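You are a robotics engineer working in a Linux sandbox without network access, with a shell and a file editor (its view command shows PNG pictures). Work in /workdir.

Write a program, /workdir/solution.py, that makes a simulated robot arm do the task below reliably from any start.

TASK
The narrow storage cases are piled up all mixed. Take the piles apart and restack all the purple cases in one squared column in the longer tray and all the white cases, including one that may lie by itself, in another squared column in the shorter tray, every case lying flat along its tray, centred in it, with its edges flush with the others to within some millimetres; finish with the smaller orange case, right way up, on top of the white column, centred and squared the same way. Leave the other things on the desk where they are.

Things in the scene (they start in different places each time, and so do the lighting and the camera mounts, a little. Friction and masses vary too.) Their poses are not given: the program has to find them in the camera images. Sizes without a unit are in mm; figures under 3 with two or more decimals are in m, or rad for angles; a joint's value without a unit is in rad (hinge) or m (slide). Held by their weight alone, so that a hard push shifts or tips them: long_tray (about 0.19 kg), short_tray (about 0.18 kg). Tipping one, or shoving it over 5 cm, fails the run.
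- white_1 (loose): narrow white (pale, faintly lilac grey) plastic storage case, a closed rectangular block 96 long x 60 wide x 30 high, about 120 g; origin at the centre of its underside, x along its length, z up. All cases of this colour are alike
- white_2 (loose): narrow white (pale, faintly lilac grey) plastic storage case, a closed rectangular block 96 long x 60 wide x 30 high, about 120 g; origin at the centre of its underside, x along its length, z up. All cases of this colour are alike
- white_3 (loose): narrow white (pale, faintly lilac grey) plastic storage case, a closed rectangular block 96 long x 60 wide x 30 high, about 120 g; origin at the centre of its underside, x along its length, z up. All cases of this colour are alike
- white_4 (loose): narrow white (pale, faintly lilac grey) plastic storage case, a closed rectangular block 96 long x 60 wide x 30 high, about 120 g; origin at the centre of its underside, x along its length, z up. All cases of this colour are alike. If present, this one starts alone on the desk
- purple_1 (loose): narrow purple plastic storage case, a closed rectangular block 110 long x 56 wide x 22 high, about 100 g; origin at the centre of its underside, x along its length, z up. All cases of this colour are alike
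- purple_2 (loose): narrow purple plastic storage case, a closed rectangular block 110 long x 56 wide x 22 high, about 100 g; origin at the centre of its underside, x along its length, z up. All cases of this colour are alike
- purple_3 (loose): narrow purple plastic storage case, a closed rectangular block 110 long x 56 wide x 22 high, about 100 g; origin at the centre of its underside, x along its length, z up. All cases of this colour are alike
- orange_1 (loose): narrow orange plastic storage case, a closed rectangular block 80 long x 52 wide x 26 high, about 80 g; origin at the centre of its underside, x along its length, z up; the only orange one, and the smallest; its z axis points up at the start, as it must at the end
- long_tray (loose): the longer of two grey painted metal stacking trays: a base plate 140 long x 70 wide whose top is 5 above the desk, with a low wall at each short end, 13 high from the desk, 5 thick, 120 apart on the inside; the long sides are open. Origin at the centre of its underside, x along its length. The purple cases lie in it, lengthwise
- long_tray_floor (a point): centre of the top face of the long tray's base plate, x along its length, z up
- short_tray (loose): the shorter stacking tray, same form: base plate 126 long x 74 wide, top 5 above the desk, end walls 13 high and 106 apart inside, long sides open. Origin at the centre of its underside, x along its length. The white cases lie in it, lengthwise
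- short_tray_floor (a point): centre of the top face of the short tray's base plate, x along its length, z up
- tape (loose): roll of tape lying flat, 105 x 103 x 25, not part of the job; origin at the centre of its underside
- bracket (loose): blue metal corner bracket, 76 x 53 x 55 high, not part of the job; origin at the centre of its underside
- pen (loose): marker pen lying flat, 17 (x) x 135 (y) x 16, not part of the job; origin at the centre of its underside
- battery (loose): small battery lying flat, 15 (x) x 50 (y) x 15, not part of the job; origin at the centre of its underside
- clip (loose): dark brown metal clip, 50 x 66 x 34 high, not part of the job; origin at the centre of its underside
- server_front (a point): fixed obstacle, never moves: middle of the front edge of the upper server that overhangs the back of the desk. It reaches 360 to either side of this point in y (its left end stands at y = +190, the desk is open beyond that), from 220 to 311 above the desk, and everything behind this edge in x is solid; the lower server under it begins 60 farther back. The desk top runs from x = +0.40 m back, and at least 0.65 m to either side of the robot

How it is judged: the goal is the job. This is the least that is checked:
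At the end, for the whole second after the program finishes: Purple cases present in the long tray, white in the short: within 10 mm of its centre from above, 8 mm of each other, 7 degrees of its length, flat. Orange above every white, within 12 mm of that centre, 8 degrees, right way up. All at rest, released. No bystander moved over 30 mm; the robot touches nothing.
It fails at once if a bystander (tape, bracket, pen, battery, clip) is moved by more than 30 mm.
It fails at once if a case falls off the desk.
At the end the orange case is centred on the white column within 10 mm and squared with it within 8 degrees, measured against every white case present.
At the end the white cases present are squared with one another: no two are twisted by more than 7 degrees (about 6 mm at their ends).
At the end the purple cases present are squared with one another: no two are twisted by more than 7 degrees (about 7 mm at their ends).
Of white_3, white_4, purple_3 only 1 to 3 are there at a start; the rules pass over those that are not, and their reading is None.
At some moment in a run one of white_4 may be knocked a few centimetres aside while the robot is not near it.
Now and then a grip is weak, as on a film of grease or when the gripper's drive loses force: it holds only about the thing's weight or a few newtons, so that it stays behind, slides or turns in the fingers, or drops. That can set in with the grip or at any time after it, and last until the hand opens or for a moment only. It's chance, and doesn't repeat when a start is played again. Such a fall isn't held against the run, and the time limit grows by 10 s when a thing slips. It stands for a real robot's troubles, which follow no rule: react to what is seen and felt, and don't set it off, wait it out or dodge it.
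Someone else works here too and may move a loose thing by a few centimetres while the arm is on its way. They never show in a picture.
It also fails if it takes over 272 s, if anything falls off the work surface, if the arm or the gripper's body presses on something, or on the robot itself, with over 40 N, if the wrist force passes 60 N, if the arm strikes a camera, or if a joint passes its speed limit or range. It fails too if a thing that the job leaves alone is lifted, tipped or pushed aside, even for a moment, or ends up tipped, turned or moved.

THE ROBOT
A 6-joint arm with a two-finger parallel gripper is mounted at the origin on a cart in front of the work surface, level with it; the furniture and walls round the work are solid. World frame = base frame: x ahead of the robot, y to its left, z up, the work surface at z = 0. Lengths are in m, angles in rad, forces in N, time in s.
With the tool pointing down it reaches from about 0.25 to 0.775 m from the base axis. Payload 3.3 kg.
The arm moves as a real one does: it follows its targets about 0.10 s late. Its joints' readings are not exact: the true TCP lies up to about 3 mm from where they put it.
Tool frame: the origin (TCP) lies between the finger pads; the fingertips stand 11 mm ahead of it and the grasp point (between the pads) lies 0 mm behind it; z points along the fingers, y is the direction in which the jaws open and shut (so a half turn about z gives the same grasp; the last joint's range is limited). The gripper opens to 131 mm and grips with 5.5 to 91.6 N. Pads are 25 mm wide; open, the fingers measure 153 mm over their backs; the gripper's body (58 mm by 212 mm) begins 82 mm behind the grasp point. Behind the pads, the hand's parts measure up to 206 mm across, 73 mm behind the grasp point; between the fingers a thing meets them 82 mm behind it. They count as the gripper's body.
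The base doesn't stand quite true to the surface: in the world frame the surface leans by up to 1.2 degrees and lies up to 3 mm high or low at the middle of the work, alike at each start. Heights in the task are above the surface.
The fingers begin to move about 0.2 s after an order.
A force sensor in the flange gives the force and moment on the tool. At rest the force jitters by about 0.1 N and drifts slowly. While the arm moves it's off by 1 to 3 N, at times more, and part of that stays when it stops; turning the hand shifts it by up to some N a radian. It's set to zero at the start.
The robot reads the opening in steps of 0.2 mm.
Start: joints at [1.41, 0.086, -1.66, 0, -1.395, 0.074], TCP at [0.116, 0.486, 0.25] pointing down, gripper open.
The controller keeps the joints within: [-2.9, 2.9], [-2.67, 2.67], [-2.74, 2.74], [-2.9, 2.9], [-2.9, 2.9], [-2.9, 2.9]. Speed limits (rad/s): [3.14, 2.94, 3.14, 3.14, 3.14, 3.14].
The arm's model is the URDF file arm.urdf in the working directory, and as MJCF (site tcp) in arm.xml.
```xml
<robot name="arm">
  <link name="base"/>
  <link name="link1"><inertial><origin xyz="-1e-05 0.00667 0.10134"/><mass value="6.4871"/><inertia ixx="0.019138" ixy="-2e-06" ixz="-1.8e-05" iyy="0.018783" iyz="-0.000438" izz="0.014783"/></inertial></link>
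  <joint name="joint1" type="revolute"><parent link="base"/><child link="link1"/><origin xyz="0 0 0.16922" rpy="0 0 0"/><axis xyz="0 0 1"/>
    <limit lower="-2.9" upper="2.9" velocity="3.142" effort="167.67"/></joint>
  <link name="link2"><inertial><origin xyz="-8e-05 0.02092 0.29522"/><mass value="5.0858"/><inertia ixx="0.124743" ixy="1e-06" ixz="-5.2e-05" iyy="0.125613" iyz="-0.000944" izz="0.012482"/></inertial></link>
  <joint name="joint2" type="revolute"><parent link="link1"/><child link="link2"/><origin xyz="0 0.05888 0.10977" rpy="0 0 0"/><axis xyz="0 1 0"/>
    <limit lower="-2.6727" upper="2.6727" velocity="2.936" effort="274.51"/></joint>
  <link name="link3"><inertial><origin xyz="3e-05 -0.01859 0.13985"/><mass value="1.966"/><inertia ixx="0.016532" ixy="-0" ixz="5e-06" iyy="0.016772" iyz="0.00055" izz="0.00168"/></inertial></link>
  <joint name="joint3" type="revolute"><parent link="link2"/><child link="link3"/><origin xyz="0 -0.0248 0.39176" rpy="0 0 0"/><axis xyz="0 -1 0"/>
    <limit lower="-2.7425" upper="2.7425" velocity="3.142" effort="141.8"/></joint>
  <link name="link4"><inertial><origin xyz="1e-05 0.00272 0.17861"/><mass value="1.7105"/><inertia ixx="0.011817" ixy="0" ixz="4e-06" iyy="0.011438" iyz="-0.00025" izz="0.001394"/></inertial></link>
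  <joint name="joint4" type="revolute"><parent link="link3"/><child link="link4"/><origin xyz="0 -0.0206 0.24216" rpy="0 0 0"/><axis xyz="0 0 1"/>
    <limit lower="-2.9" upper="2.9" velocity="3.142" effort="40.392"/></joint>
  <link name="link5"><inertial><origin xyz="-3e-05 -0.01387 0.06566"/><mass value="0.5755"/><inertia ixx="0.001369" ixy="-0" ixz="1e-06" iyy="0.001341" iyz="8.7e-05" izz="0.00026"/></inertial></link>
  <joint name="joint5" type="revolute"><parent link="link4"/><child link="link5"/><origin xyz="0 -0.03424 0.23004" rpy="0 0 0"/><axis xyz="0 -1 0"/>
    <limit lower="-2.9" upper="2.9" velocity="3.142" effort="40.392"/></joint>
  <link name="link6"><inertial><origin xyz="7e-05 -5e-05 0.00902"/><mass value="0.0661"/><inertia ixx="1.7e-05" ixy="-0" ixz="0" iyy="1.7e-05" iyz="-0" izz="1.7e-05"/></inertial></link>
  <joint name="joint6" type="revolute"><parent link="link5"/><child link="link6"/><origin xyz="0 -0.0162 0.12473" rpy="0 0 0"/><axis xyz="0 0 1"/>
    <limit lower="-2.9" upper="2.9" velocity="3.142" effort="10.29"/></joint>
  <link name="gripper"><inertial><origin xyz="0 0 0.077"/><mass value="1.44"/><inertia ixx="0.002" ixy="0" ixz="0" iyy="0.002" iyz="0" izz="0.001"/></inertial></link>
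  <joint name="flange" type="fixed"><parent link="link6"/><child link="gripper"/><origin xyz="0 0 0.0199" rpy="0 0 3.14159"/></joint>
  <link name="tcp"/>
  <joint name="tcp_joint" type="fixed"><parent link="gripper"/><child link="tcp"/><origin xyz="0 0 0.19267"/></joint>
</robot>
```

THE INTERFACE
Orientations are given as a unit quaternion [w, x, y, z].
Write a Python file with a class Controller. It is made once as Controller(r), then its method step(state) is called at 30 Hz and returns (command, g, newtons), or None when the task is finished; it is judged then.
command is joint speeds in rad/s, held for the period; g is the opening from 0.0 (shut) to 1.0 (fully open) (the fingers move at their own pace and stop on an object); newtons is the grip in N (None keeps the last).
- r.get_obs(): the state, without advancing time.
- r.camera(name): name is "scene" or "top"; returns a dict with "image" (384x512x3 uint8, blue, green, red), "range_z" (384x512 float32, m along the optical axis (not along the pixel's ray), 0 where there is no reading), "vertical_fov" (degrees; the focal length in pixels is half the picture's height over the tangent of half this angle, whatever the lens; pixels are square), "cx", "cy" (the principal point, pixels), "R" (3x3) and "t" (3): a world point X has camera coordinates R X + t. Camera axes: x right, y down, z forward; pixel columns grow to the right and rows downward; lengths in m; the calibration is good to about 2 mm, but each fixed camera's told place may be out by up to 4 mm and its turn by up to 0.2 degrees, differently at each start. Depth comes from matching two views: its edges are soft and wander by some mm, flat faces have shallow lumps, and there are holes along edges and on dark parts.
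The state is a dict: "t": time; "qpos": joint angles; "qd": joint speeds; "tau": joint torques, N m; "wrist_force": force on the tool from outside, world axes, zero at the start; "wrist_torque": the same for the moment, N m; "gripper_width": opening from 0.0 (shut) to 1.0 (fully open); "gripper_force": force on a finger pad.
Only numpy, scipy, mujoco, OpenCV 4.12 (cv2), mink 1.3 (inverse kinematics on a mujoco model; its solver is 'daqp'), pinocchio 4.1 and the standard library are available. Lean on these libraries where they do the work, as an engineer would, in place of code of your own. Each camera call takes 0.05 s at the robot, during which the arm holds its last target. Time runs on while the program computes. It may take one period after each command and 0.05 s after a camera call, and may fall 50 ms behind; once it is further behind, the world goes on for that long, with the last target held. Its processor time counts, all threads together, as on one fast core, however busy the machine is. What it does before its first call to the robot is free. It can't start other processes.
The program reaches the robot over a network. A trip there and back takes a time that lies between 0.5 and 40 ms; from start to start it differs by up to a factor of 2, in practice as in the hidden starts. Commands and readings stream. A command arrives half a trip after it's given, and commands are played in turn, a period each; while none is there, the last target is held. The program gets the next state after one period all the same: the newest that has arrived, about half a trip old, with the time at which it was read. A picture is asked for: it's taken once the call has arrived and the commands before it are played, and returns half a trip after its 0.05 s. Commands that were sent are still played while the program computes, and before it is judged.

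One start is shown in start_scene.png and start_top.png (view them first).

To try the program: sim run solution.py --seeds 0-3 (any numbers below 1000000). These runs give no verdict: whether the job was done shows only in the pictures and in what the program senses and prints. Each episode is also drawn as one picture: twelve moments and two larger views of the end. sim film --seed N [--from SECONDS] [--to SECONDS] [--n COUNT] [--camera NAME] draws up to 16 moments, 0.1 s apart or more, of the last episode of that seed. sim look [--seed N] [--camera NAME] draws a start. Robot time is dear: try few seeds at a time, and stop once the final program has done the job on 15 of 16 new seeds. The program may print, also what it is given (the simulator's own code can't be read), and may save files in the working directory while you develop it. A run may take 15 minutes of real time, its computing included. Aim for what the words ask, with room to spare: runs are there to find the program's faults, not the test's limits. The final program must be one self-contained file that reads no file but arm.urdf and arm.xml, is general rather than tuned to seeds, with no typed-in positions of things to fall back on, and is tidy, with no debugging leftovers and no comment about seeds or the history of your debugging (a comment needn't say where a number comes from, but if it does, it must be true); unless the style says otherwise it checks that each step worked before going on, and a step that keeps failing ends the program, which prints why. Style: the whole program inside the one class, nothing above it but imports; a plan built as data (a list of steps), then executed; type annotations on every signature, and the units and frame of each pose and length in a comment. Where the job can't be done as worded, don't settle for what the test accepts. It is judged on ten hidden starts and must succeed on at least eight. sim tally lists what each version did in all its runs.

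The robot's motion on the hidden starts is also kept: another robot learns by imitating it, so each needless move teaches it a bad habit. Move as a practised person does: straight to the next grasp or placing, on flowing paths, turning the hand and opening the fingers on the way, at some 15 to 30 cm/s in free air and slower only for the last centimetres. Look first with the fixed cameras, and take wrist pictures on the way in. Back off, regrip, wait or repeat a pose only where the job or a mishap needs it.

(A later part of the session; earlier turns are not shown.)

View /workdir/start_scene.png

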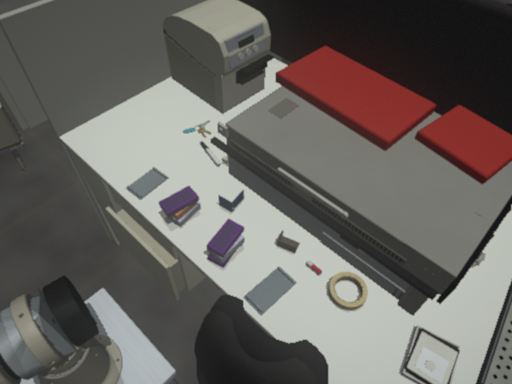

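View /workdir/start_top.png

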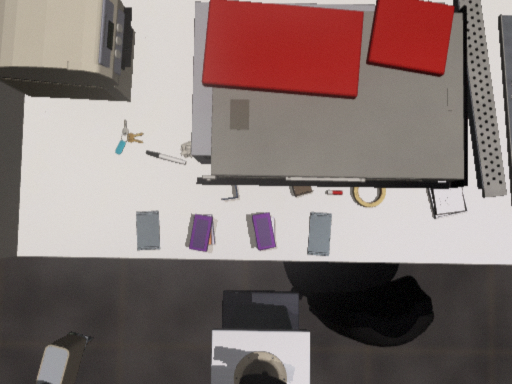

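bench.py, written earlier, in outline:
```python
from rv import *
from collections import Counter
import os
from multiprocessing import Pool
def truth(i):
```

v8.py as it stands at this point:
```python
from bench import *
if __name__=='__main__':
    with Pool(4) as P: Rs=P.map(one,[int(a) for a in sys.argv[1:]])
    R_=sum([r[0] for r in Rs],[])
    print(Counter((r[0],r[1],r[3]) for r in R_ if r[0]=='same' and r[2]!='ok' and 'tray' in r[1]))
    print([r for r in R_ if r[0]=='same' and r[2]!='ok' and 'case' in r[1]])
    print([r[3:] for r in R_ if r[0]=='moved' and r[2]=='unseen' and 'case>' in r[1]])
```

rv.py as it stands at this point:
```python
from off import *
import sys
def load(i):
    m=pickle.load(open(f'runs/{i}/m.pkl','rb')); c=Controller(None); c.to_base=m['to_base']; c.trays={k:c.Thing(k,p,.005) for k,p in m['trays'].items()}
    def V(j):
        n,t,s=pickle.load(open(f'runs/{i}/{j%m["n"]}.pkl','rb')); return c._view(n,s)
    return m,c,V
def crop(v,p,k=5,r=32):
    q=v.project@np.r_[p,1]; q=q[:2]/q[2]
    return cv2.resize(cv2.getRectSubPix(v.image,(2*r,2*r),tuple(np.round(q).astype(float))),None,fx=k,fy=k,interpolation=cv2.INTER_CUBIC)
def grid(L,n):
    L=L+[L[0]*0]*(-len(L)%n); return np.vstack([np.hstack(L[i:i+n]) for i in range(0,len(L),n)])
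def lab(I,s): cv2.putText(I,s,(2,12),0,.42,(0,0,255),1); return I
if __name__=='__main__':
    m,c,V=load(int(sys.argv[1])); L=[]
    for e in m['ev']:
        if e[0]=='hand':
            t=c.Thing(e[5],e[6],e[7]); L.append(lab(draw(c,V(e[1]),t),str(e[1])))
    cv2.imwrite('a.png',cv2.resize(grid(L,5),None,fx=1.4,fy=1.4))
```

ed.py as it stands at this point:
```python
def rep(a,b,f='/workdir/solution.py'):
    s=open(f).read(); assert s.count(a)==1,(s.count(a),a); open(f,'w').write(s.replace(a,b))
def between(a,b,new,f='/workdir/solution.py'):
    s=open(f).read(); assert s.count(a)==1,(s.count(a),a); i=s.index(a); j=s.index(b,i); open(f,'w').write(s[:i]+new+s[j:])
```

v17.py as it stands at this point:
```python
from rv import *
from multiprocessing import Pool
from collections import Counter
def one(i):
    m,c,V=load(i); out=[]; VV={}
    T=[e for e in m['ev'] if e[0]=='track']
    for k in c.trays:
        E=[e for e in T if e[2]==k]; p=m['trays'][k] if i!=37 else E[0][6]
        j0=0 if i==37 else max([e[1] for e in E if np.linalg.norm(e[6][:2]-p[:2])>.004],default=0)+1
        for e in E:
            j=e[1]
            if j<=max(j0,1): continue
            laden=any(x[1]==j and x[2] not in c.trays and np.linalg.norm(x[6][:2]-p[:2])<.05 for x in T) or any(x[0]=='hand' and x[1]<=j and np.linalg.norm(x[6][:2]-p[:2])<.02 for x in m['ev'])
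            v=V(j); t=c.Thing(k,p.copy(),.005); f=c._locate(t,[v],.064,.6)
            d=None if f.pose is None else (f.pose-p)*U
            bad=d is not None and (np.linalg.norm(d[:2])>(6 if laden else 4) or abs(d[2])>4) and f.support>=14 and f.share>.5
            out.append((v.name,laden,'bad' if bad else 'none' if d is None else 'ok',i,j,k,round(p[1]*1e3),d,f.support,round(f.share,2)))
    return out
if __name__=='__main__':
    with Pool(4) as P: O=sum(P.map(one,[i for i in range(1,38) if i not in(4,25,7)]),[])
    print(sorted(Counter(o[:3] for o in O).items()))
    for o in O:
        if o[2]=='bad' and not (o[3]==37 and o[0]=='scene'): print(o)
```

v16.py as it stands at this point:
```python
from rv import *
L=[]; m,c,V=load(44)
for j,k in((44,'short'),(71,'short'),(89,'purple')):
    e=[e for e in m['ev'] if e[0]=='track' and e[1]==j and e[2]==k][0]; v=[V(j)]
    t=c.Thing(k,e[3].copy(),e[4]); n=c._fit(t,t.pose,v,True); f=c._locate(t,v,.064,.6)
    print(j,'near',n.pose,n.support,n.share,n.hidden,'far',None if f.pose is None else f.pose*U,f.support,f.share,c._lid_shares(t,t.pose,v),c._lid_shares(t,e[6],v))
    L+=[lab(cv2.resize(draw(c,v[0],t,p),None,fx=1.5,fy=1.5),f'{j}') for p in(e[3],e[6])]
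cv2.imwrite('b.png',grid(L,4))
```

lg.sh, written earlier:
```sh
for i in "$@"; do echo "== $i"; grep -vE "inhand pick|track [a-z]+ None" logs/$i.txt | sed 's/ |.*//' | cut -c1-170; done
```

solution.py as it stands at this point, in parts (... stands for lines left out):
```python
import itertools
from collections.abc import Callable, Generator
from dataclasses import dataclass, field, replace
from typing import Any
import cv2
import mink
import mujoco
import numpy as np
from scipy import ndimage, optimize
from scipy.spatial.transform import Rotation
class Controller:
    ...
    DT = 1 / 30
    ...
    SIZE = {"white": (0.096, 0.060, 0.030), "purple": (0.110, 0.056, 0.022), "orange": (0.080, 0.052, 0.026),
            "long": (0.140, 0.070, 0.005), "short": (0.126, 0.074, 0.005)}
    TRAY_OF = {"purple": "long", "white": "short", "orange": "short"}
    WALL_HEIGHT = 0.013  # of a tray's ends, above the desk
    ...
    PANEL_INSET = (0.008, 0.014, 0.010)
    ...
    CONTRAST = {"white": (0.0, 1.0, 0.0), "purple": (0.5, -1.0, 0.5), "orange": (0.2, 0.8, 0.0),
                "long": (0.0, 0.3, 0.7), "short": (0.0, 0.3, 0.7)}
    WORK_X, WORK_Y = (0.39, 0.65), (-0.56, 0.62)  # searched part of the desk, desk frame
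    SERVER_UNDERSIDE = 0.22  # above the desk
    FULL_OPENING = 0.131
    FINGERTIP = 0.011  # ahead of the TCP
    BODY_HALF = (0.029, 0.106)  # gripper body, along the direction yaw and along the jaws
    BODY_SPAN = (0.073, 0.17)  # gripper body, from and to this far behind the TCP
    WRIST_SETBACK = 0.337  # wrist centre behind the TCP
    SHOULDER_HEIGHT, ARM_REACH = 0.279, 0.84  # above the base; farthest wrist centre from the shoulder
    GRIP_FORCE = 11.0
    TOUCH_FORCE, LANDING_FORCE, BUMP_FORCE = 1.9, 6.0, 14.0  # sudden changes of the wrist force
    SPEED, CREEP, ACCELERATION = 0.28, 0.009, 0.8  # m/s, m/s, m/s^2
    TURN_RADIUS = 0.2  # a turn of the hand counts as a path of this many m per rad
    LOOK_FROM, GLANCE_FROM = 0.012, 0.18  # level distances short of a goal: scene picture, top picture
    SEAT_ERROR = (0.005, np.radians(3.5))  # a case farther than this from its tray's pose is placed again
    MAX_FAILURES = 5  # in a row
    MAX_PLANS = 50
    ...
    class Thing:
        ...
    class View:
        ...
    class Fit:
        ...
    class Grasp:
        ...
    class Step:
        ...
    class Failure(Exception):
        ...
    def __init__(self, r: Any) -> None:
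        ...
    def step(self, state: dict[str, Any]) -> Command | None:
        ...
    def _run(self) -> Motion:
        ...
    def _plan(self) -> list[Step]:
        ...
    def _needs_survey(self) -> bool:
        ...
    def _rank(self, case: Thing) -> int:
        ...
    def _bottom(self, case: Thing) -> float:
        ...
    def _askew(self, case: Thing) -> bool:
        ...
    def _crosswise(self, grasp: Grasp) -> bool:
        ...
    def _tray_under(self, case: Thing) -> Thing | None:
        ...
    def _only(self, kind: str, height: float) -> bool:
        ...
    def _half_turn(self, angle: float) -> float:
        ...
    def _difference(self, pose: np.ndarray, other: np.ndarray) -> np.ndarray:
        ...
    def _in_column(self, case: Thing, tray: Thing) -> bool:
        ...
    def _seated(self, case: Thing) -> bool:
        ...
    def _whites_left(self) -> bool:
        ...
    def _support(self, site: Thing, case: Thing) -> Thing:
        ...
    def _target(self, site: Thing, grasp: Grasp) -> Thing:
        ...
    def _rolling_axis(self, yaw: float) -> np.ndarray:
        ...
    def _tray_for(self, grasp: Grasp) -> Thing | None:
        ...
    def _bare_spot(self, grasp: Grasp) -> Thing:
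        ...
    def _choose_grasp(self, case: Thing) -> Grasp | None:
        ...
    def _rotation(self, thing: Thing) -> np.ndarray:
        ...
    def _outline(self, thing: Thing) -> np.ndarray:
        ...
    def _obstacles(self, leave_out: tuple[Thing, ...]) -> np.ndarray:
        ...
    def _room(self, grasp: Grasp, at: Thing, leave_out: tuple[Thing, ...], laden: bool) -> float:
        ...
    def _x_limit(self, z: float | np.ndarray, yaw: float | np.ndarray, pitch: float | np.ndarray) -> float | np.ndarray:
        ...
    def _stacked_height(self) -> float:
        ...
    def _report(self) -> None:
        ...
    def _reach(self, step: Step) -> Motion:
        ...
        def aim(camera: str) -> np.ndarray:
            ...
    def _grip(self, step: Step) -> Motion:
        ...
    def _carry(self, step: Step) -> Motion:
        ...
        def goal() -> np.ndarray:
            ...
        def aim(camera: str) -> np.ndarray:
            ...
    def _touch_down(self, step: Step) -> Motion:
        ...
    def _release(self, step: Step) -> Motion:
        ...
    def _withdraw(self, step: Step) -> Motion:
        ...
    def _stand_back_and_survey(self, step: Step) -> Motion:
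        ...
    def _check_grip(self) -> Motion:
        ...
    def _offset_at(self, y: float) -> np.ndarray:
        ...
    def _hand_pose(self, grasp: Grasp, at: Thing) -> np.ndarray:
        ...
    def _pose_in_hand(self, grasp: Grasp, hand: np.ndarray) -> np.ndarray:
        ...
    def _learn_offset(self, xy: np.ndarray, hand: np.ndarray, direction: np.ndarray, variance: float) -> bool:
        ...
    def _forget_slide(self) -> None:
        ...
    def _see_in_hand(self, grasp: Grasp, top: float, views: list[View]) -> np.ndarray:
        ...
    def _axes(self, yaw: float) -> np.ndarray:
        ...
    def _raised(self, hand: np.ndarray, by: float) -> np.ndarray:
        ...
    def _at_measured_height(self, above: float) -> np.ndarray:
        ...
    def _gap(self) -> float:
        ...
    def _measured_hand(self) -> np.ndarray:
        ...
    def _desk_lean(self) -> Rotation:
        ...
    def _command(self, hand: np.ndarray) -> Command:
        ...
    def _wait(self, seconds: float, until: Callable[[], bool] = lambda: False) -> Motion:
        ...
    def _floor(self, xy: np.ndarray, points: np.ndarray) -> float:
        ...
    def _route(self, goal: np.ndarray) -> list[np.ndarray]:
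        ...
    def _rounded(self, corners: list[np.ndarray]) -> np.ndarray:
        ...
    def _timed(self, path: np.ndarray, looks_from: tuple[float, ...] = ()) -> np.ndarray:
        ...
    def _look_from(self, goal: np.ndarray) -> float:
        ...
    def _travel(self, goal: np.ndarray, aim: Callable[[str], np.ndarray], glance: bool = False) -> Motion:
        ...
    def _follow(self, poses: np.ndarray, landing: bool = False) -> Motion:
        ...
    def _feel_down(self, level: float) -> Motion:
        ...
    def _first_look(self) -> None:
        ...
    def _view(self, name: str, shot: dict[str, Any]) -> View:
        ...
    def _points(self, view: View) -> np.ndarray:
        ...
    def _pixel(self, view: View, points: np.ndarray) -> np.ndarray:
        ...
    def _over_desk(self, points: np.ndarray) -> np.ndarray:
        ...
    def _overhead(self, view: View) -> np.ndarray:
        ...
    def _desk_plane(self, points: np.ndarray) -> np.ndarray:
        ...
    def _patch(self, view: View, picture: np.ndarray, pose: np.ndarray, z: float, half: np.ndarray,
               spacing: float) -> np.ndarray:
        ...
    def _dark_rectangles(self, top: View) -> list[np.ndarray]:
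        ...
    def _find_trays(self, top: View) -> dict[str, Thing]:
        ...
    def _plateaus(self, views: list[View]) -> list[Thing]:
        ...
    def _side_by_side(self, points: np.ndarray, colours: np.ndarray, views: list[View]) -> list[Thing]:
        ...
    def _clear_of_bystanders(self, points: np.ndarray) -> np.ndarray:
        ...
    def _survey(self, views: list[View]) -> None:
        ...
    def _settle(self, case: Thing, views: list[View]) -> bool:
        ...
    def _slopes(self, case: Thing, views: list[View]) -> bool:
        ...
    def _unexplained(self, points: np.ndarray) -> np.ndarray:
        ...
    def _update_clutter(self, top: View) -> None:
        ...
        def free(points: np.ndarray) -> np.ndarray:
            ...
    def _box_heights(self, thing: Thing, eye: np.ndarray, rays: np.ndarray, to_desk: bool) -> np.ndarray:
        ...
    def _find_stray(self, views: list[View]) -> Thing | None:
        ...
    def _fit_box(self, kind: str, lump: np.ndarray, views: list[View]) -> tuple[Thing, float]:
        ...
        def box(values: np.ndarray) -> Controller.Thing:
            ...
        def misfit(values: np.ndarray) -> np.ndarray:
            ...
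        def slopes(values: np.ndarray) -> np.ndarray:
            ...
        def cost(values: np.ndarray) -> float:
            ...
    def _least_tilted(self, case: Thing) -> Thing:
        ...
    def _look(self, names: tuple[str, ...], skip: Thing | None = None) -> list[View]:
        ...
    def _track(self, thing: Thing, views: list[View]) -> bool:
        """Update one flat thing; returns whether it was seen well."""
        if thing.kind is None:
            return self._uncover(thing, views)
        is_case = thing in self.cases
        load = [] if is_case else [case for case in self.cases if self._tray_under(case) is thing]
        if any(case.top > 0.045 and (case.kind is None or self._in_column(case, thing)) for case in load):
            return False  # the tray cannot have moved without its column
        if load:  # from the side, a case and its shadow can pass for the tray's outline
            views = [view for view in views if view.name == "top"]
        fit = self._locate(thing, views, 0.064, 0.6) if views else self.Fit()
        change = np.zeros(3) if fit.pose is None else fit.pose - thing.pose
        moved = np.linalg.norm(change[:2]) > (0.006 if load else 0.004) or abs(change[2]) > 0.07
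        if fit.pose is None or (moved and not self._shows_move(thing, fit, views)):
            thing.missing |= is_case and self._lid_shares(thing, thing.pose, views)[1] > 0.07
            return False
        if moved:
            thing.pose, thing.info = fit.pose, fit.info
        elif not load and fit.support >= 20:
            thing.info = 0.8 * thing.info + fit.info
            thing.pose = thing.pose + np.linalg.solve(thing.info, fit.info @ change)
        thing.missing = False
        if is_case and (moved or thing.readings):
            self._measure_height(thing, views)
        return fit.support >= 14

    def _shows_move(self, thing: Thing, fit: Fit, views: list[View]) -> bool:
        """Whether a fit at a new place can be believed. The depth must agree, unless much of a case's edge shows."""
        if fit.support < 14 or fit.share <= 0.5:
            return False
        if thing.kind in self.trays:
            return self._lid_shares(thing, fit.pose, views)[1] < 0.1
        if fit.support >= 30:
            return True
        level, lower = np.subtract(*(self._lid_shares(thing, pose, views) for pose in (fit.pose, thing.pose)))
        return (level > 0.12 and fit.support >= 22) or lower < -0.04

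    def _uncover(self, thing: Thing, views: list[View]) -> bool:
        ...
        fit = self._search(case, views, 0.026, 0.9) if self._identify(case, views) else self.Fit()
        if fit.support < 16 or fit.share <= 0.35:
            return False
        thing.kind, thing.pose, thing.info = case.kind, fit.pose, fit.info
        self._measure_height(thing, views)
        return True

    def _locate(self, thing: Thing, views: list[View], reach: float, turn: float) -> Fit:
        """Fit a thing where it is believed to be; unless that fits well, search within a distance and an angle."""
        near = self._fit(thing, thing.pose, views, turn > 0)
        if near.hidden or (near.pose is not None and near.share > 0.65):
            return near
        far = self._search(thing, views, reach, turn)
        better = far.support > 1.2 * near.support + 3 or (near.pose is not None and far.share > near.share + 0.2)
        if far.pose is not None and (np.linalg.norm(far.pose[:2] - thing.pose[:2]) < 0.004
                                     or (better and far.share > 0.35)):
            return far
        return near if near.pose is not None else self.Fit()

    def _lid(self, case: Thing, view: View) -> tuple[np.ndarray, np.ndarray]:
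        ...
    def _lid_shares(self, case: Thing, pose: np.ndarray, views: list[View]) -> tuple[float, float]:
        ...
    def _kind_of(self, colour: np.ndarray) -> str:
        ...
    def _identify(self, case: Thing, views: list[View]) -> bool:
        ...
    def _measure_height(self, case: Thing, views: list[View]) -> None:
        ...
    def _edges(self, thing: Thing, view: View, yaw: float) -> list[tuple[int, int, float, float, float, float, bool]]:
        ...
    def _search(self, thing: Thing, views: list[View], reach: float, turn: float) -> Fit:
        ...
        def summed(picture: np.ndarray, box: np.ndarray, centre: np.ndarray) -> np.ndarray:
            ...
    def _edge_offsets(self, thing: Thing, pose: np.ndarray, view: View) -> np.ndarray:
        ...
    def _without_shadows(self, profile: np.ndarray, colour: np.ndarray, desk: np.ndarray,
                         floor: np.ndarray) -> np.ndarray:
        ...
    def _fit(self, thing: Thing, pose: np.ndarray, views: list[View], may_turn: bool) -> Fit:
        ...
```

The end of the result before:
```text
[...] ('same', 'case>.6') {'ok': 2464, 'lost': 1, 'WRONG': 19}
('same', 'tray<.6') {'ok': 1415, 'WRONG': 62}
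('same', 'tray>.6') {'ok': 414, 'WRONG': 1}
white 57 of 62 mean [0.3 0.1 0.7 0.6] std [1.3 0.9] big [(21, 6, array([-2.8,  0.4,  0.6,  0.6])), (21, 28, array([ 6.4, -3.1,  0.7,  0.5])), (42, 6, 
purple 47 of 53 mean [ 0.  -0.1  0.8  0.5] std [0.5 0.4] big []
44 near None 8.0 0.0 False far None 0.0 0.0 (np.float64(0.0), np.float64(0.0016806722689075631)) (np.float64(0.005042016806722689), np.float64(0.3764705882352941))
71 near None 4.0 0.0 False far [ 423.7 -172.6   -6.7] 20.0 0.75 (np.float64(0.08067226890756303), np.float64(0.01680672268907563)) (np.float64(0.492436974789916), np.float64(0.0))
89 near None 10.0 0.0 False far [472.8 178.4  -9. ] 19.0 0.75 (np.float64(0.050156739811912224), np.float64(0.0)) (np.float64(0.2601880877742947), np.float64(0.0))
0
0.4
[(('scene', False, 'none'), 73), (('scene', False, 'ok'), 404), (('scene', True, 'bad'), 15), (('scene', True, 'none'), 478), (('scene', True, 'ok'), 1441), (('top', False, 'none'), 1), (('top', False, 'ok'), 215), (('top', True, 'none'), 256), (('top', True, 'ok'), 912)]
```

```bash
cd /workdir && RS="9 10 11 13 14 16 18 19 21 22 23 24 26 27 29 31 36 39 40 41 42 43"; cat > v8.py <<'E'
from bench import *
if __name__=='__main__':
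    with Pool(4) as P: Rs=P.map(one,[int(a) for a in sys.argv[1:]])
    R_=sum([r[0] for r in Rs],[])
    print('same tray',Counter(r[3] for r in R_ if r[0]=='same' and r[2]!='ok' and 'tray' in r[1]))
    print('same case',[r[2:] for r in R_ if r[0]=='same' and r[2]!='ok' and 'case' in r[1]])
    print('moved tray unseen',[r[3:] for r in R_ if r[0]=='moved' and r[2]=='unseen' and 'tray' in r[1]])
E
python v8.py $RS; sed -i 's/views)\[1\] < 0.1$/views)[1] < 0.25/' solution.py; python v8.py $RS | tail -1
```

```text
same tray Counter({21: 39, 39: 7, 22: 6, 43: 5, 14: 4, 18: 1, 19: 1})
same case [('lost', 9, 25), ('WRONG', 11, 12), ('WRONG', 14, 5), ('WRONG', 14, 18), ('WRONG', 14, 29), ('WRONG', 14, 34), ('WRONG', 14, 35), ('WRONG', 14, 36), ('WRONG', 14, 44), ('WRONG', 21, 9), ('WRONG', 21, 10), ('WRONG', 22, 20), ('WRONG', 24, 30), ('WRONG', 24, 31), ('WRONG', 24, 32), ('WRONG', 24, 33), ('WRONG', 24, 52), ('lost', 29, 39), ('WRONG', 41, 11), ('WRONG', 41, 12), ('WRONG', 41, 47), ('WRONG', 42, 30), ('WRONG', 42, 42), ('WRONG', 42, 43)]
moved tray unseen [(9, 10), (9, 17), (9, 22), (11, 21), (11, 29), (13, 6), (13, 9), (13, 15), (14, 6), (16, 2), (16, 4), (16, 6), (16, 8), (16, 10), (16, 11), (16, 14), (16, 16), (19, 9), (19, 15), (19, 17), (19, 21), (19, 23), (21, 42), (22, 27), (23, 11), (27, 5), (27, 10), (31, 26), (31, 33), (31, 35), (31, 37), (31, 53), (36, 4), (36, 10), (41, 9), (41, 13), (41, 26), (42, 5)]
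moved tray unseen [(9, 10), (9, 17), (9, 22), (11, 21), (11, 29), (13, 6), (13, 9), (13, 15), (14, 6), (16, 2), (16, 4), (16, 6), (16, 8), (16, 10), (16, 11), (16, 14), (16, 16), (19, 9), (19, 15), (19, 17), (19, 21), (19, 23), (21, 42), (22, 27), (23, 11), (27, 5), (27, 10), (31, 26), (31, 33), (31, 35), (31, 37), (31, 53), (36, 4), (36, 10), (41, 9), (41, 13), (41, 26), (42, 5)]
```

```bash
cd /workdir && sed -i 's/views)\[1\] < 0.25$/views)[1] < 0.1/' solution.py; cat > v20.py <<'E'
from rv import *
from multiprocessing import Pool
from collections import Counter
def one(i):
    m,c,V=load(i); out=[]; T=[e for e in m['ev'] if e[0]=='track']; rng=np.random.default_rng(i)
    for k in c.trays:
        p=m['trays'][k]; pl=[x[1] for x in m['ev'] if x[0]=='hand' and np.linalg.norm(x[6][:2]-p[:2])<.02]
        if not pl: continue
        j=pl[0]-1; e=[e for e in T if e[1]==j and e[2]==k]
        if not e or np.linalg.norm(e[0][6][:2]-p[:2])>.004: continue
        v=V(j); res=[]
        for mask in(0,1):
            w=c.View(**vars(v))
            if not mask: w.cover=np.where(v.height<-.05,v.height,v.cover)
            r=''
            for a in np.arange(8)*np.pi/4:
                t=c.Thing(k,p+np.r_[.028*np.cos(a),.028*np.sin(a),0],.005); q=t.pose.copy(); c.cases=[]; c._track(t,[w]); er=np.linalg.norm(t.pose[:2]-p[:2])
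                r+='.' if er<.0045 else 'u' if (t.pose==q).all() else 'W'
            res.append(r)
        out.append((round(p[1]*10/1.9),i,j,k,*res))
    return out
if __name__=='__main__':
    with Pool(4) as P: O=sorted(sum(P.map(one,[i for i in range(9,44) if i not in(25,37,38)]),[]))
    print(len(O),Counter(''.join(o[4] for o in O)),Counter(''.join(o[5] for o in O)))
    for o in O:
        if o[4]+o[5]!='.'*16: print(o)
E
python v20.py
```

```text
61 Counter({'.': 369, 'u': 115, 'W': 4}) Counter({'.': 353, 'u': 131, 'W': 4})
(-2, 11, 17, 'short', 'uuuuuuuu', 'uuuuuuuu')
(-2, 12, 18, 'long', 'uuuuuuuu', 'uuuuuuuu')
(-1, 11, 29, 'long', 'W.uuuu..', 'W.uuuu..')
(-1, 12, 6, 'short', '...uu...', '...uu...')
(-1, 13, 15, 'short', '...uuu..', '...uuu..')
(-1, 16, 17, 'long', 'u.uu.uu.', 'u.uu.uu.')
(-1, 22, 18, 'long', '..uu....', '..uu....')
(-1, 27, 5, 'short', '...uu...', '...uu...')
(-1, 28, 18, 'long', '...u....', '...u....')
(-1, 33, 18, 'long', '...uu...', '...uu...')
(-1, 34, 5, 'short', '.W.uu...', '.W.uu...')
(-1, 42, 5, 'short', 'uuuuuuuu', 'uuuuuuuu')
(0, 9, 10, 'short', 'uuuuuuuu', 'uuuuuuuu')
(0, 10, 29, 'long', '........', '...u....')
(0, 14, 17, 'long', 'u.......', 'u.......')
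(0, 17, 17, 'long', 'u...u...', 'u...u...')
(0, 18, 5, 'long', '...uuu..', '...uuu..')
(0, 19, 6, 'short', '.u..W...', '.u..W...')
(0, 20, 18, 'long', 'u...u..u', 'u..uu..u')
(0, 26, 30, 'long', 'u...u..u', 'u...u..u')
(0, 27, 18, 'long', 'u..u.u..', 'u..uuu..')
(0, 28, 5, 'short', '....u...', '....u...')
(0, 29, 10, 'long', 'u.......', 'u.......')
(0, 31, 5, 'short', 'uuu.u.uu', 'uuuuuuuu')
(0, 32, 5, 'long', 'u..uuu..', 'u..uuu..')
(0, 33, 5, 'short', '....u...', '....u...')
(0, 34, 18, 'long', 'u..uuu..', 'u..uuu..')
(0, 39, 5, 'short', 'u.......', 'u...u...')
(1, 9, 22, 'long', 'Wu......', 'Wu.uuu..')
(1, 13, 21, 'long', 'u.......', 'u..uuu..')
(1, 19, 24, 'long', '........', '....u...')
(1, 22, 5, 'short', '........', '....u...')
(1, 23, 12, 'long', 'uu......', 'uu......')
(1, 35, 12, 'long', 'uu......', 'uu......')
(1, 36, 18, 'long', 'uuuuuuuu', 'uuuuuuuu')
(1, 40, 18, 'long', 'uu.uuu.u', 'uu.uuu.u')
(2, 17, 5, 'short', '.u......', '.u......')
(2, 20, 5, 'short', '.u......', '.u......')
(2, 23, 6, 'short', 'u.......', 'u.......')
(2, 26, 5, 'short', '.u......', '.u......')
(2, 31, 23, 'long', '........', '...uu...')
(2, 35, 6, 'short', 'uu......', 'uu......')
```

```bash
cd /workdir && cp solution.py sol_bak2.py && cat > p2.py <<'E'
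from ed import *
rep("        if near.hidden or (near.pose","        if (near.hidden and thing.kind in self.TRAY_OF) or (near.pose")
E
python p2.py; python v20.py | head -1; python v17.py | cut -c1-200
```

```text
61 Counter({'.': 423, 'u': 61, 'W': 4}) Counter({'.': 426, 'u': 58, 'W': 4})
[(('scene', False, 'none'), 71), (('scene', False, 'ok'), 406), (('scene', True, 'bad'), 22), (('scene', True, 'none'), 468), (('scene', True, 'ok'), 1444), (('top', False, 'none'), 1), (('top', False
('top', True, 'bad', 9, 64, 'short', 0, array([-0.5,  9.3,  0.5]), 16.0, np.float64(0.9))
('top', True, 'bad', 15, 89, 'short', 7, array([-0.6,  6.3,  2.2]), 15.0, np.float64(0.88))
('top', True, 'bad', 15, 91, 'short', 7, array([-0.6,  7.8, -0. ]), 17.0, np.float64(0.67))
('top', True, 'bad', 15, 97, 'short', 7, array([-0.6, 11.6, -0.1]), 18.0, np.float64(0.83))
('scene', True, 'bad', 29, 49, 'short', -361, array([ 7.7, 52. , -0.8]), 15.0, np.float64(0.77))
('scene', True, 'bad', 29, 51, 'short', -361, array([ 7.7, 52.1, -0.9]), 15.0, np.float64(0.77))
('scene', True, 'bad', 36, 49, 'long', 195, array([-10. , -65.4,   0.1]), 15.0, np.float64(0.86))
('scene', True, 'bad', 36, 55, 'long', 195, array([-10. , -65.7,   0.1]), 17.0, np.float64(0.73))
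```

```bash
cd /workdir && cp sol_bak2.py solution.py && cat > p2.py <<'E'
from ed import *
between("    def _locate(self","        far = self._search",'''    def _locate(self, thing: Thing, views: list[View], reach: float, turn: float, even_if_hidden: bool = False) -> Fit:
        """Fit a thing where it is believed to be; unless that fits well, search within a distance and an angle."""
        near = self._fit(thing, thing.pose, views, turn > 0)
        if (near.hidden and not even_if_hidden) or (near.pose is not None and near.share > 0.65):
            return near
''')
rep("        fit = self._locate(thing, views, 0.064, 0.6) if views else self.Fit()","        fit = self._locate(thing, views, 0.064, 0.6, even_if_hidden=not (is_case or load)) if views else self.Fit()")
E
python p2.py; python v20.py | head -1; awk 'length>120{print FNR": "length}' solution.py; sim run dev.py --seeds 302,307,27,28 | grep -v drawn; sh lg.sh 45 46 47 48 | grep -vE "PLAN \['_reach'\].*-> (short|long)"
```

```text
61 Counter({'.': 423, 'u': 61, 'W': 4}) Counter({'.': 426, 'u': 58, 'W': 4})
seed 302: ran (75.86 s, 0.28 s of it while the program computed)
  peaks (forces smoothed over 0.04 s; joint_speed as a share of its limit): {'wrist_N': 21.24, 'joint_speed': 0.27}; upsets: ['short_tray was moved 35 mm at 2.9 s']
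  printed:
    run 47
    10.2 s: the place for the white case has changed
    20.1 s: the place for the white case has changed
    Column with purple on top: 71 mm high, 0.7 mm and 0.4 degrees off its tray
    Column with orange on top: 151 mm high, 0.7 mm and 0.1 degrees off its tray
seed 307: ran (61.25 s, 0.27 s of it while the program computed)
  peaks (forces smoothed over 0.04 s; joint_speed as a share of its limit): {'wrist_N': 21.03, 'joint_speed': 0.27}
  printed:
    run 45
    Column with purple on top: 71 mm high, 2.7 mm and 0.0 degrees off its tray
    Column with orange on top: 121 mm high, 3.0 mm and 0.2 degrees off its tray
seed 27: ran (49.28 s, 0.29 s of it while the program computed)
  peaks (forces smoothed over 0.04 s; joint_speed as a share of its limit): {'wrist_N': 22.24, 'joint_speed': 0.27}; upsets: ['short_tray was moved 32 mm at 8.9 s']
  printed:
    run 48
    4.8 s: the white case slipped and stayed behind
    Column with purple on top: 49 mm high, 1.1 mm and 0.6 degrees off its tray
    Column with orange on top: 121 mm high, 1.5 mm and 0.3 degrees off its tray
seed 28: ran (74.22 s, 0.3 s of it while the program computed)
  peaks (forces smoothed over 0.04 s; joint_speed as a share of its limit): {'wrist_N': 22.78, 'joint_speed': 0.36}; upsets: ['white_4 knocked at 46.1 s']
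  printed:
    run 46
    34.7 s: a case is not where it was
    Column with purple on top: 71 mm high, 0.8 mm and 0.0 degrees off its tray
    Column with orange on top: 151 mm high, 0.7 mm and 0.5 degrees off its tray
4 run
== 45
  7.22 [6]   inhand PLACE [1.1, 3.3, 0.0] off [2.6, 1.0, -7.3, -2.0, -1.4]  dz 0.9 F [0.6, -0.6, 10.0]
  8.35 [7]   inhand PLACE [0.2, 0.2, 0.0] off [2.6, 1.3, -7.5, -1.7, -1.5]  dz 0.8 F [1.1, -0.2, 19.8]
 15.31 [13]   inhand PLACE [0.0, 0.0, 0.0] off [2.8, 1.3, -7.6, -2.1, 0.4] NOFIT dz 1.0 F [2.2, -0.4, 10.5]
 18.05 [15]   track scene purple [1.5, -0.1, 0.2] purple[461.8, -381.1, 6.1]@27 
 22.30 [20]   inhand PLACE [0.3, 0.1, 0.0] off [2.8, 1.6, -7.6, -2.1, 0.4]  dz 0.7 F [0.5, 1.2, 14.9]
 29.52 [26]   inhand PLACE [0.0, 0.0, 0.0] off [3.1, 1.7, -7.5, -1.9, 0.2] NOFIT dz 1.0 F [2.1, 0.5, 10.1]
 38.42 [32]   inhand PLACE [0.0, 0.0, 0.0] off [3.2, 1.7, -7.5, -2.2, 0.4] NOFIT dz 1.3 F [1.8, 0.0, 10.6]
 38.76 [33] PLAN ['_reach'] orange[458.3, 388.4, -4.7]@56 -> None[467.5, 85.0, 10.4]@0 g [-0.0, 0.0, 0.0, 84.0]
 52.43 [44]   inhand PLACE [0.5, 0.1, 0.0] off [3.2, 2.3, -7.5, -2.3, -0.0]  dz 1.0 F [1.5, -0.1, 11.4]
 58.25 [50]   inhand PLACE [0.3, 0.1, 0.0] off [3.2, 2.4, -7.5, -2.3, 0.4]  dz 0.6 F [2.7, 0.8, 13.9]
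 58.59 [51] PLAN []
 59.66 [53] PLAN []
== 46
  8.18 [6]   inhand PLACE [0.2, -0.2, 0.0] off [1.6, -1.3, -4.6, 0.8, 1.0]  dz -0.1 F [-3.5, -1.2, 12.7]
 13.53 [13]   inhand PLACE [0.1, -0.5, 0.0] off [2.3, -1.1, -4.0, 2.1, -0.2]  dz -0.1 F [-4.0, -0.8, 14.7]
 19.12 [19]   inhand PLACE [0.6, 0.2, 0.0] off [2.1, -0.2, -4.0, 2.6, 0.3]  dz 0.1 F [-4.3, 2.6, 19.1]
 24.27 [25]   inhand PLACE [-0.3, 0.1, 0.0] off [2.5, -0.2, -4.2, 3.4, -0.0]  dz -0.1 F [-4.2, 0.9, 15.1]
 31.53 [32]   inhand PLACE [-0.3, -0.2, 0.0] off [2.5, 0.1, -4.2, 3.8, 0.3]  dz -0.2 F [-3.8, -1.0, 11.0]
 34.67 [34]   track scene white [0.0, 0.0, 0.0] white[473.4, 387.8, -11.4]@95 MISSING
 34.67 [34] PLAN ['_stand_back_and_survey']
 43.33 [41]   inhand PLACE [-0.1, -0.1, 0.0] off [2.6, 0.1, -4.1, 3.7, 0.4]  dz -0.1 F [-3.4, 0.4, 14.5]
 43.67 [42] PLAN ['_reach'] orange[454.6, 187.1, -14.1]@56 -> None[472.6, 30.0, -11.2]@0 g [0.0, 0.0, 0.0, 84.0]
 46.38 [44]   track top white [-4.7, 1.3, 0.5] white[467.9, 389.7, -11.0]@95 
 49.08 [47] PLAN ['_reach'] white[468.6, 389.8, -11.2]@95 -> None[472.6, 560.0, -11.2]@0 g [0.0, 0.0, 0.0, 92.0]
 59.12 [58]   inhand PLACE [0.0, 0.0, 0.0] off [2.7, 0.2, -4.1, 3.8, 0.3] NOFIT dz -0.0 F [-4.9, -0.2, 12.6]
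 64.57 [64]   inhand PLACE [0.3, 0.0, 0.0] off [2.6, -0.1, -4.2, 3.6, 0.3]  dz 0.0 F [-3.2, -0.8, 11.6]
 71.22 [70]   inhand PLACE [0.0, 0.0, 0.0] off [2.6, -0.1, -4.1, 3.6, 0.5] NOFIT dz -0.1 F [-3.3, -0.8, 11.3]
 71.57 [71] PLAN []
 72.63 [73] PLAN []
== 47
  3.09 [2]   track scene short [-33.8, 12.1, -0.0] short[426.5, -179.5, -1.4]@5 
  4.11 [3]   track top short [2.9, -0.0, 0.0] short[429.4, -179.6, -1.3]@5 
  6.74 [6]   inhand PLACE [-0.2, -0.0, 0.0] off [2.8, -1.5, -2.4, -1.2, 0.6]  dz -0.5 F [-2.2, 1.1, 20.5]
 10.23 [11]   track top short [0.9, -1.4, 5.5] short[429.6, -181.0, 4.1]@5 
 10.23 [11] PLAN ['_carry'] white[462.9, -379.1, 17.1]@108 -> None[465.0, -20.0, 4.1]@0 g [-0.0, 0.0, 0.7, 92.0]
 17.41 [18]   inhand PLACE [0.1, 0.0, 0.0] off [2.7, -1.4, -2.4, -1.5, 0.5]  dz -0.1 F [-3.2, 0.6, 20.8]
 19.76 [21]   track top short [0.6, 2.3, -7.6] short[430.2, -178.7, -3.4]@5 
 24.23 [26]   inhand PLACE [0.0, 0.0, 0.0] off [2.7, -1.3, -2.5, -1.5, 0.6]  dz -0.1 F [-2.7, -0.2, 19.0]
 29.25 [33]   inhand PLACE [-0.0, 0.0, 0.0] off [2.6, -1.3, -2.3, -0.8, 0.8]  dz -0.4 F [-4.2, 0.1, 19.1]
 35.67 [39]   inhand PLACE [-1.3, -0.3, 0.0] off [2.6, 0.7, -2.1, 0.3, 1.2]  dz 1.2 F [-4.4, -2.1, 10.8]
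 40.57 [45]   inhand PLACE [-0.1, 0.0, 0.0] off [2.6, 0.6, -2.1, 0.4, 0.5]  dz -0.5 F [-5.0, -0.0, 16.3]
 47.08 [52]   inhand PLACE [-0.7, 0.0, 0.0] off [2.5, -0.2, -2.1, 0.5, 1.0]  dz -1.2 F [-3.6, 1.3, 16.5]
 53.46 [58]   inhand PLACE [0.0, 0.1, 0.0] off [2.4, -0.1, -2.0, 0.9, 0.5]  dz -0.5 F [-4.4, -0.7, 16.1]
 53.81 [59] PLAN ['_reach'] orange[473.4, -380.9, 1.1]@56 -> None[465.0, -20.0, -3.4]@0 g [-0.0, 0.0, 0.0, 84.0]
 67.32 [69]   inhand PLACE [-0.4, 0.1, 0.0] off [2.3, 0.2, -2.1, 1.0, 1.0]  dz 0.5 F [-2.8, -0.2, 11.9]
 72.83 [75]   inhand PLACE [0.1, 0.0, 0.0] off [2.3, 0.2, -2.1, 1.0, 0.6]  dz -0.3 F [-3.3, -0.2, 15.3]
 73.17 [76] PLAN []
 74.24 [78] PLAN []
== 48
  4.81 [5]   track scene white [-3.4, -1.9, -0.6] white[470.8, 380.0, -9.1]@30 
  9.38 [9]   track scene short [-28.2, 18.3, -0.8] short[445.0, -360.6, -1.5]@5 
 11.51 [11]   inhand PLACE [0.0, 0.0, 0.0] off [0.9, -1.7, -3.3, -1.8, 0.3] NOFIT dz -1.3 F [-5.2, 0.4, 11.5]
 14.34 [13]   track scene white [1.4, 2.7, 0.5] white[446.9, -358.2, -1.0]@35 
 19.77 [18]   inhand PLACE [0.0, 0.0, 0.0] off [0.9, -1.6, -3.8, -0.8, 0.6] NOFIT dz -1.0 F [-5.0, 0.8, 9.9]
 21.20 [20]   track scene white [1.6, 1.9, -0.1] white[447.8, -357.6, -1.2]@65 
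 24.73 [24]   inhand PLACE [-0.0, -0.2, 0.0] off [0.6, -1.4, -4.5, 1.4, 0.6]  dz 0.1 F [-7.5, -0.6, 22.4]
 29.60 [30]   inhand PLACE [0.4, 0.0, 0.0] off [0.6, -0.6, -4.5, 1.5, -0.0]  dz -0.4 F [-7.1, 0.5, 20.9]
 29.93 [31] PLAN ['_reach'] orange[471.6, -182.1, -2.4]@56 -> None[465.0, -510.0, -1.5]@0 g [-0.0, 0.0, 0.0, 84.0]
 41.19 [42]   inhand PLACE [0.0, 0.0, 0.0] off [0.7, -0.6, -4.6, 1.9, 0.6] NOFIT dz -0.4 F [-5.4, 0.0, 13.7]
 46.32 [48]   inhand PLACE [-0.0, 0.1, 0.0] off [0.7, -0.6, -4.6, 2.0, 0.5]  dz 0.2 F [-5.4, -0.1, 12.8]
 46.65 [49] PLAN []
 47.72 [51] PLAN []
```

```bash
cd /workdir && cat > v16.py <<'E'
from rv import *
L=[]; m,c,V=load(46)
for j,k in((34,'white'),):
    e=[e for e in m['ev'] if e[0]=='track' and e[1]==j and e[2]==k and e[4]>.09][0]; v=[V(j)]
    t=c.Thing(k,e[3].copy(),e[4]); n=c._fit(t,t.pose,v,True); f=c._locate(t,v,.064,.6)
    print(j,'near',n.pose,n.support,n.share,n.hidden,'far',None if f.pose is None else f.pose*U,f.support,f.share,c._lid_shares(t,t.pose,v))
    L+=[draw(c,v[0],t),cv2.applyColorMap(np.clip(c._patch(v[0],v[0].height,t.pose,t.top,np.array([120,80]),.0007)*1500,0,255).astype(np.uint8),2)]
cv2.imwrite('b.png',cv2.resize(grid(L,2),None,fx=2,fy=2))
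E
python v16.py; cat > v21.py <<'E'
from rv import *
from multiprocessing import Pool
def one(i):
    m,c,V=load(i); out=[]; VV={}
    for e in m['ev']:
        if e[0]!='track' or e[2] not in c.TRAY_OF or e[1]<2: continue
        if e[1] not in VV: VV={e[1]:V(e[1])}
        v=[VV[e[1]]]; t=c.Thing(e[2],e[3].copy(),e[4]); a,b=c._lid_shares(t,t.pose,v)
        if b>.03: out.append((i,e[1],v[0].name,e[2],round(e[4]*1e3),round(a,2),round(b,2),'fit' if c._fit(t,t.pose,v,True).pose is not None else '-',round(np.linalg.norm(e[6][:2]-e[3][:2])*1e3)))
    return out
if __name__=='__main__':
    with Pool(4) as P:
        for o in sum(P.map(one,[i for i in range(8,49) if i not in(25,37,38,28,30)]),[]): print(*o)
E
python v21.py
```

View /workdir/b.png

```text
34 near None 0.0 0.0 False far None 0.0 0.0 (np.float64(0.22153846153846155), np.float64(0.07692307692307693))
8 9 top orange 56 0.78 0.04 fit 0
8 11 scene orange 56 0.84 0.06 fit 0
8 15 top orange 56 0.71 0.03 fit 0
8 40 scene white 95 0.06 0.62 - 0
9 2 scene white 108 0.57 0.04 - 0
9 21 scene purple 78 0.67 0.05 fit 0
9 25 scene white 65 0.0 0.99 - 0
9 28 scene purple 78 0.92 0.03 fit 0
9 63 scene white 125 0.9 0.04 fit 0
10 9 top white 35 0.13 0.78 - 44
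11 38 scene orange 56 0.83 0.09 fit 1
11 47 scene orange 26 0.85 0.03 - 15
12 31 scene white 52 0.86 0.04 fit 0
13 42 scene orange 56 0.79 0.09 - 0
14 32 scene purple 82 0.4 0.05 fit 1
14 34 scene purple 82 0.75 0.04 fit 1
14 42 scene purple 82 0.71 0.04 fit 1
14 44 scene purple 82 0.46 0.04 fit 0
15 29 scene purple 49 0.38 0.07 fit 0
15 34 scene purple 53 0.8 0.07 fit 4
15 46 top white 65 0.87 0.07 - 15
16 4 scene white 108 0.54 0.04 fit 0
16 8 scene white 108 0.62 0.08 - 0
17 32 scene white 95 0.87 0.03 fit 1
17 34 scene white 95 0.75 0.03 fit 0
17 38 scene white 95 0.87 0.04 fit 0
17 40 scene white 95 0.59 0.05 fit 0
17 41 scene white 95 0.79 0.08 fit 0
17 49 scene white 125 0.74 0.03 fit 1
20 34 scene white 95 0.82 0.03 fit 1
20 36 scene white 95 0.67 0.08 fit 0
20 40 scene white 95 0.85 0.05 fit 0
20 49 scene white 95 0.8 0.06 fit 0
20 57 scene white 125 0.82 0.07 fit 0
21 31 scene purple 78 0.66 0.03 fit 0
22 61 scene white 95 0.92 0.03 fit 0
24 30 top white 65 0.71 0.18 fit 14
26 11 top white 35 0.41 0.15 - 23
26 46 scene white 95 0.87 0.05 fit 1
26 52 scene white 95 0.74 0.1 fit 0
26 63 scene white 125 0.71 0.06 fit 1
26 65 scene white 125 0.86 0.03 fit 0
29 39 scene orange 56 0.04 0.33 - 0
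31 53 scene purple 71 0.81 0.07 fit 0
40 12 scene purple 74 0.32 0.03 fit 0
41 28 scene white 65 0.89 0.05 fit 0
41 29 scene white 65 0.83 0.04 fit 0
41 31 scene white 65 0.73 0.04 fit 0
41 38 scene white 95 0.15 0.05 - 0
41 41 scene white 95 0.89 0.03 fit 1
41 42 scene white 95 0.88 0.04 fit 0
41 44 scene white 95 0.82 0.08 fit 0
41 47 scene orange 56 0.58 0.05 - 12
43 9 scene purple 78 0.4 0.03 fit 0
43 24 scene purple 78 0.54 0.08 fit 0
43 27 scene purple 78 0.87 0.06 fit 0
43 33 scene purple 78 0.62 0.04 fit 0
44 91 top purple 71 0.7 0.2 - 19
45 9 scene purple 78 0.37 0.04 fit 0
45 22 scene purple 78 0.79 0.04 fit 0
45 28 scene purple 78 0.63 0.05 fit 0
45 34 scene orange 56 0.61 0.06 fit 0
46 4 scene white 108 0.68 0.06 fit 0
46 5 scene white 108 0.9 0.04 fit 0
46 6 scene white 108 0.88 0.04 fit 0
46 29 scene white 65 0.56 0.03 fit 0
46 34 scene white 95 0.22 0.08 - 0
46 43 scene white 95 0.88 0.05 fit 0
46 46 scene white 95 0.87 0.05 fit 0
46 48 scene white 95 0.49 0.04 - 0
46 60 scene white 95 0.55 0.07 fit 1
46 62 scene white 95 0.62 0.08 fit 0
```

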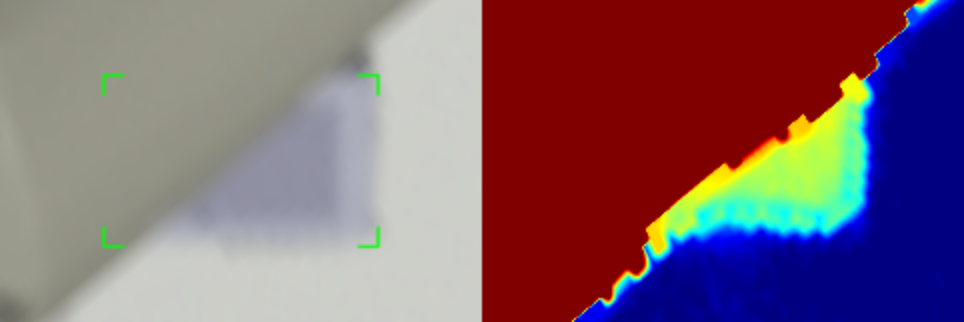

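```bash
cd /workdir && cat > p2.py <<'E'
from ed import *
rep("""            thing.missing |= is_case and self._lid_shares(thing, thing.pose, views)[1] > 0.07
""","""            blurred = 0.04 + thing.top  # share of a lid that reads too low; it grows with the drop round it
            thing.missing |= is_case and self._lid_shares(thing, thing.pose, views)[1] > blurred
""")
between("        if load:  # from the side","        change = np.zeros(3) if","""        if load:  # from the side, a case and its shadow can pass for the tray's outline
            views = [view for view in views if view.name == "top"]
            fit = self._locate(thing, views, 0.064, 0.0) if views else self.Fit()
        else:
            fit = self._locate(thing, views, 0.064, 0.6, even_if_hidden=not is_case)
""")
E
python p2.py; sed -n '/def _track/,/def _uncover/p' solution.py; cat > v22.py <<'E'
from rv import *
# laden tray moves must still be found: real ones in runs 11 and 44, synthetic elsewhere
from collections import Counter
C=Counter()
for i in(16,17,18,19,22,23,24,27,31,33,34,36,39,41,42,43,45,46,47,48):
    m,c,V=load(i); p=m['trays']['short']; pl=[x[1] for x in m['ev'] if x[0]=='hand' and np.linalg.norm(x[6][:2]-p[:2])<.02]
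    tops=[V(j) for j in range(pl[0]+2,pl[0]+7) if V(j).name=='top'][:2]
    for a in np.arange(4)*np.pi/2+.5:
        t=c.Thing('short',p+np.r_[.028*np.cos(a),.028*np.sin(a),0],.005); c.trays['short']=t; c.cases=[c.Thing('white',t.pose.copy(),.035)]; q=t.pose.copy()
        for v in tops: c._track(t,[v])
        C['ok' if np.linalg.norm(t.pose[:2]-p[:2])<.0045 else ('unseen',i) if (q==t.pose).all() else ('wrong',i)]+=1
print(C)
E
python v22.py
```

```text
    def _track(self, thing: Thing, views: list[View]) -> bool:
        """Update one flat thing; returns whether it was seen well."""
        if thing.kind is None:
            return self._uncover(thing, views)
        is_case = thing in self.cases
        load = [] if is_case else [case for case in self.cases if self._tray_under(case) is thing]
        if any(case.top > 0.045 and (case.kind is None or self._in_column(case, thing)) for case in load):
            return False  # the tray cannot have moved without its column
        if load:  # from the side, a case and its shadow can pass for the tray's outline
            views = [view for view in views if view.name == "top"]
            fit = self._locate(thing, views, 0.064, 0.0) if views else self.Fit()
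        else:
            fit = self._locate(thing, views, 0.064, 0.6, even_if_hidden=not is_case)
        change = np.zeros(3) if fit.pose is None else fit.pose - thing.pose
        moved = np.linalg.norm(change[:2]) > (0.006 if load else 0.004) or abs(change[2]) > 0.07
        if fit.pose is None or (moved and not self._shows_move(thing, fit, views)):
            blurred = 0.04 + thing.top  # share of a lid that reads too low; it grows with the drop round it
            thing.missing |= is_case and self._lid_shares(thing, thing.pose, views)[1] > blurred
            return False
        if moved:
            thing.pose, thing.info = fit.pose, fit.info
        elif not load and fit.support >= 20:
            thing.info = 0.8 * thing.info + fit.info
            thing.pose = thing.pose + np.linalg.solve(thing.info, fit.info @ change)
        thing.missing = False
        if is_case and (moved or thing.readings):
            self._measure_height(thing, views)
        return fit.support >= 14

    def _shows_move(self, thing: Thing, fit: Fit, views: list[View]) -> bool:
        """Whether a fit at a new place can be believed. The depth must agree, unless much of a case's edge shows."""
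        if fit.support < 14 or fit.share <= 0.5:
            return False
        if thing.kind in self.trays:
            return self._lid_shares(thing, fit.pose, views)[1] < 0.1
        if fit.support >= 30:
            return True
        level, lower = np.subtract(*(self._lid_shares(thing, pose, views) for pose in (fit.pose, thing.pose)))
        return (level > 0.12 and fit.support >= 22) or lower < -0.04

    def _uncover(self, thing: Thing, views: list[View]) -> bool:
Counter({'ok': 63, ('unseen', 41): 4, ('unseen', 48): 2, ('unseen', 16): 1, ('unseen', 18): 1, ('unseen', 22): 1, ('unseen', 27): 1, ('unseen', 31): 1, ('unseen', 33): 1, ('unseen', 34): 1, ('unseen', 36): 1, ('unseen', 39): 1, ('unseen', 46): 1, ('unseen', 47): 1})
```

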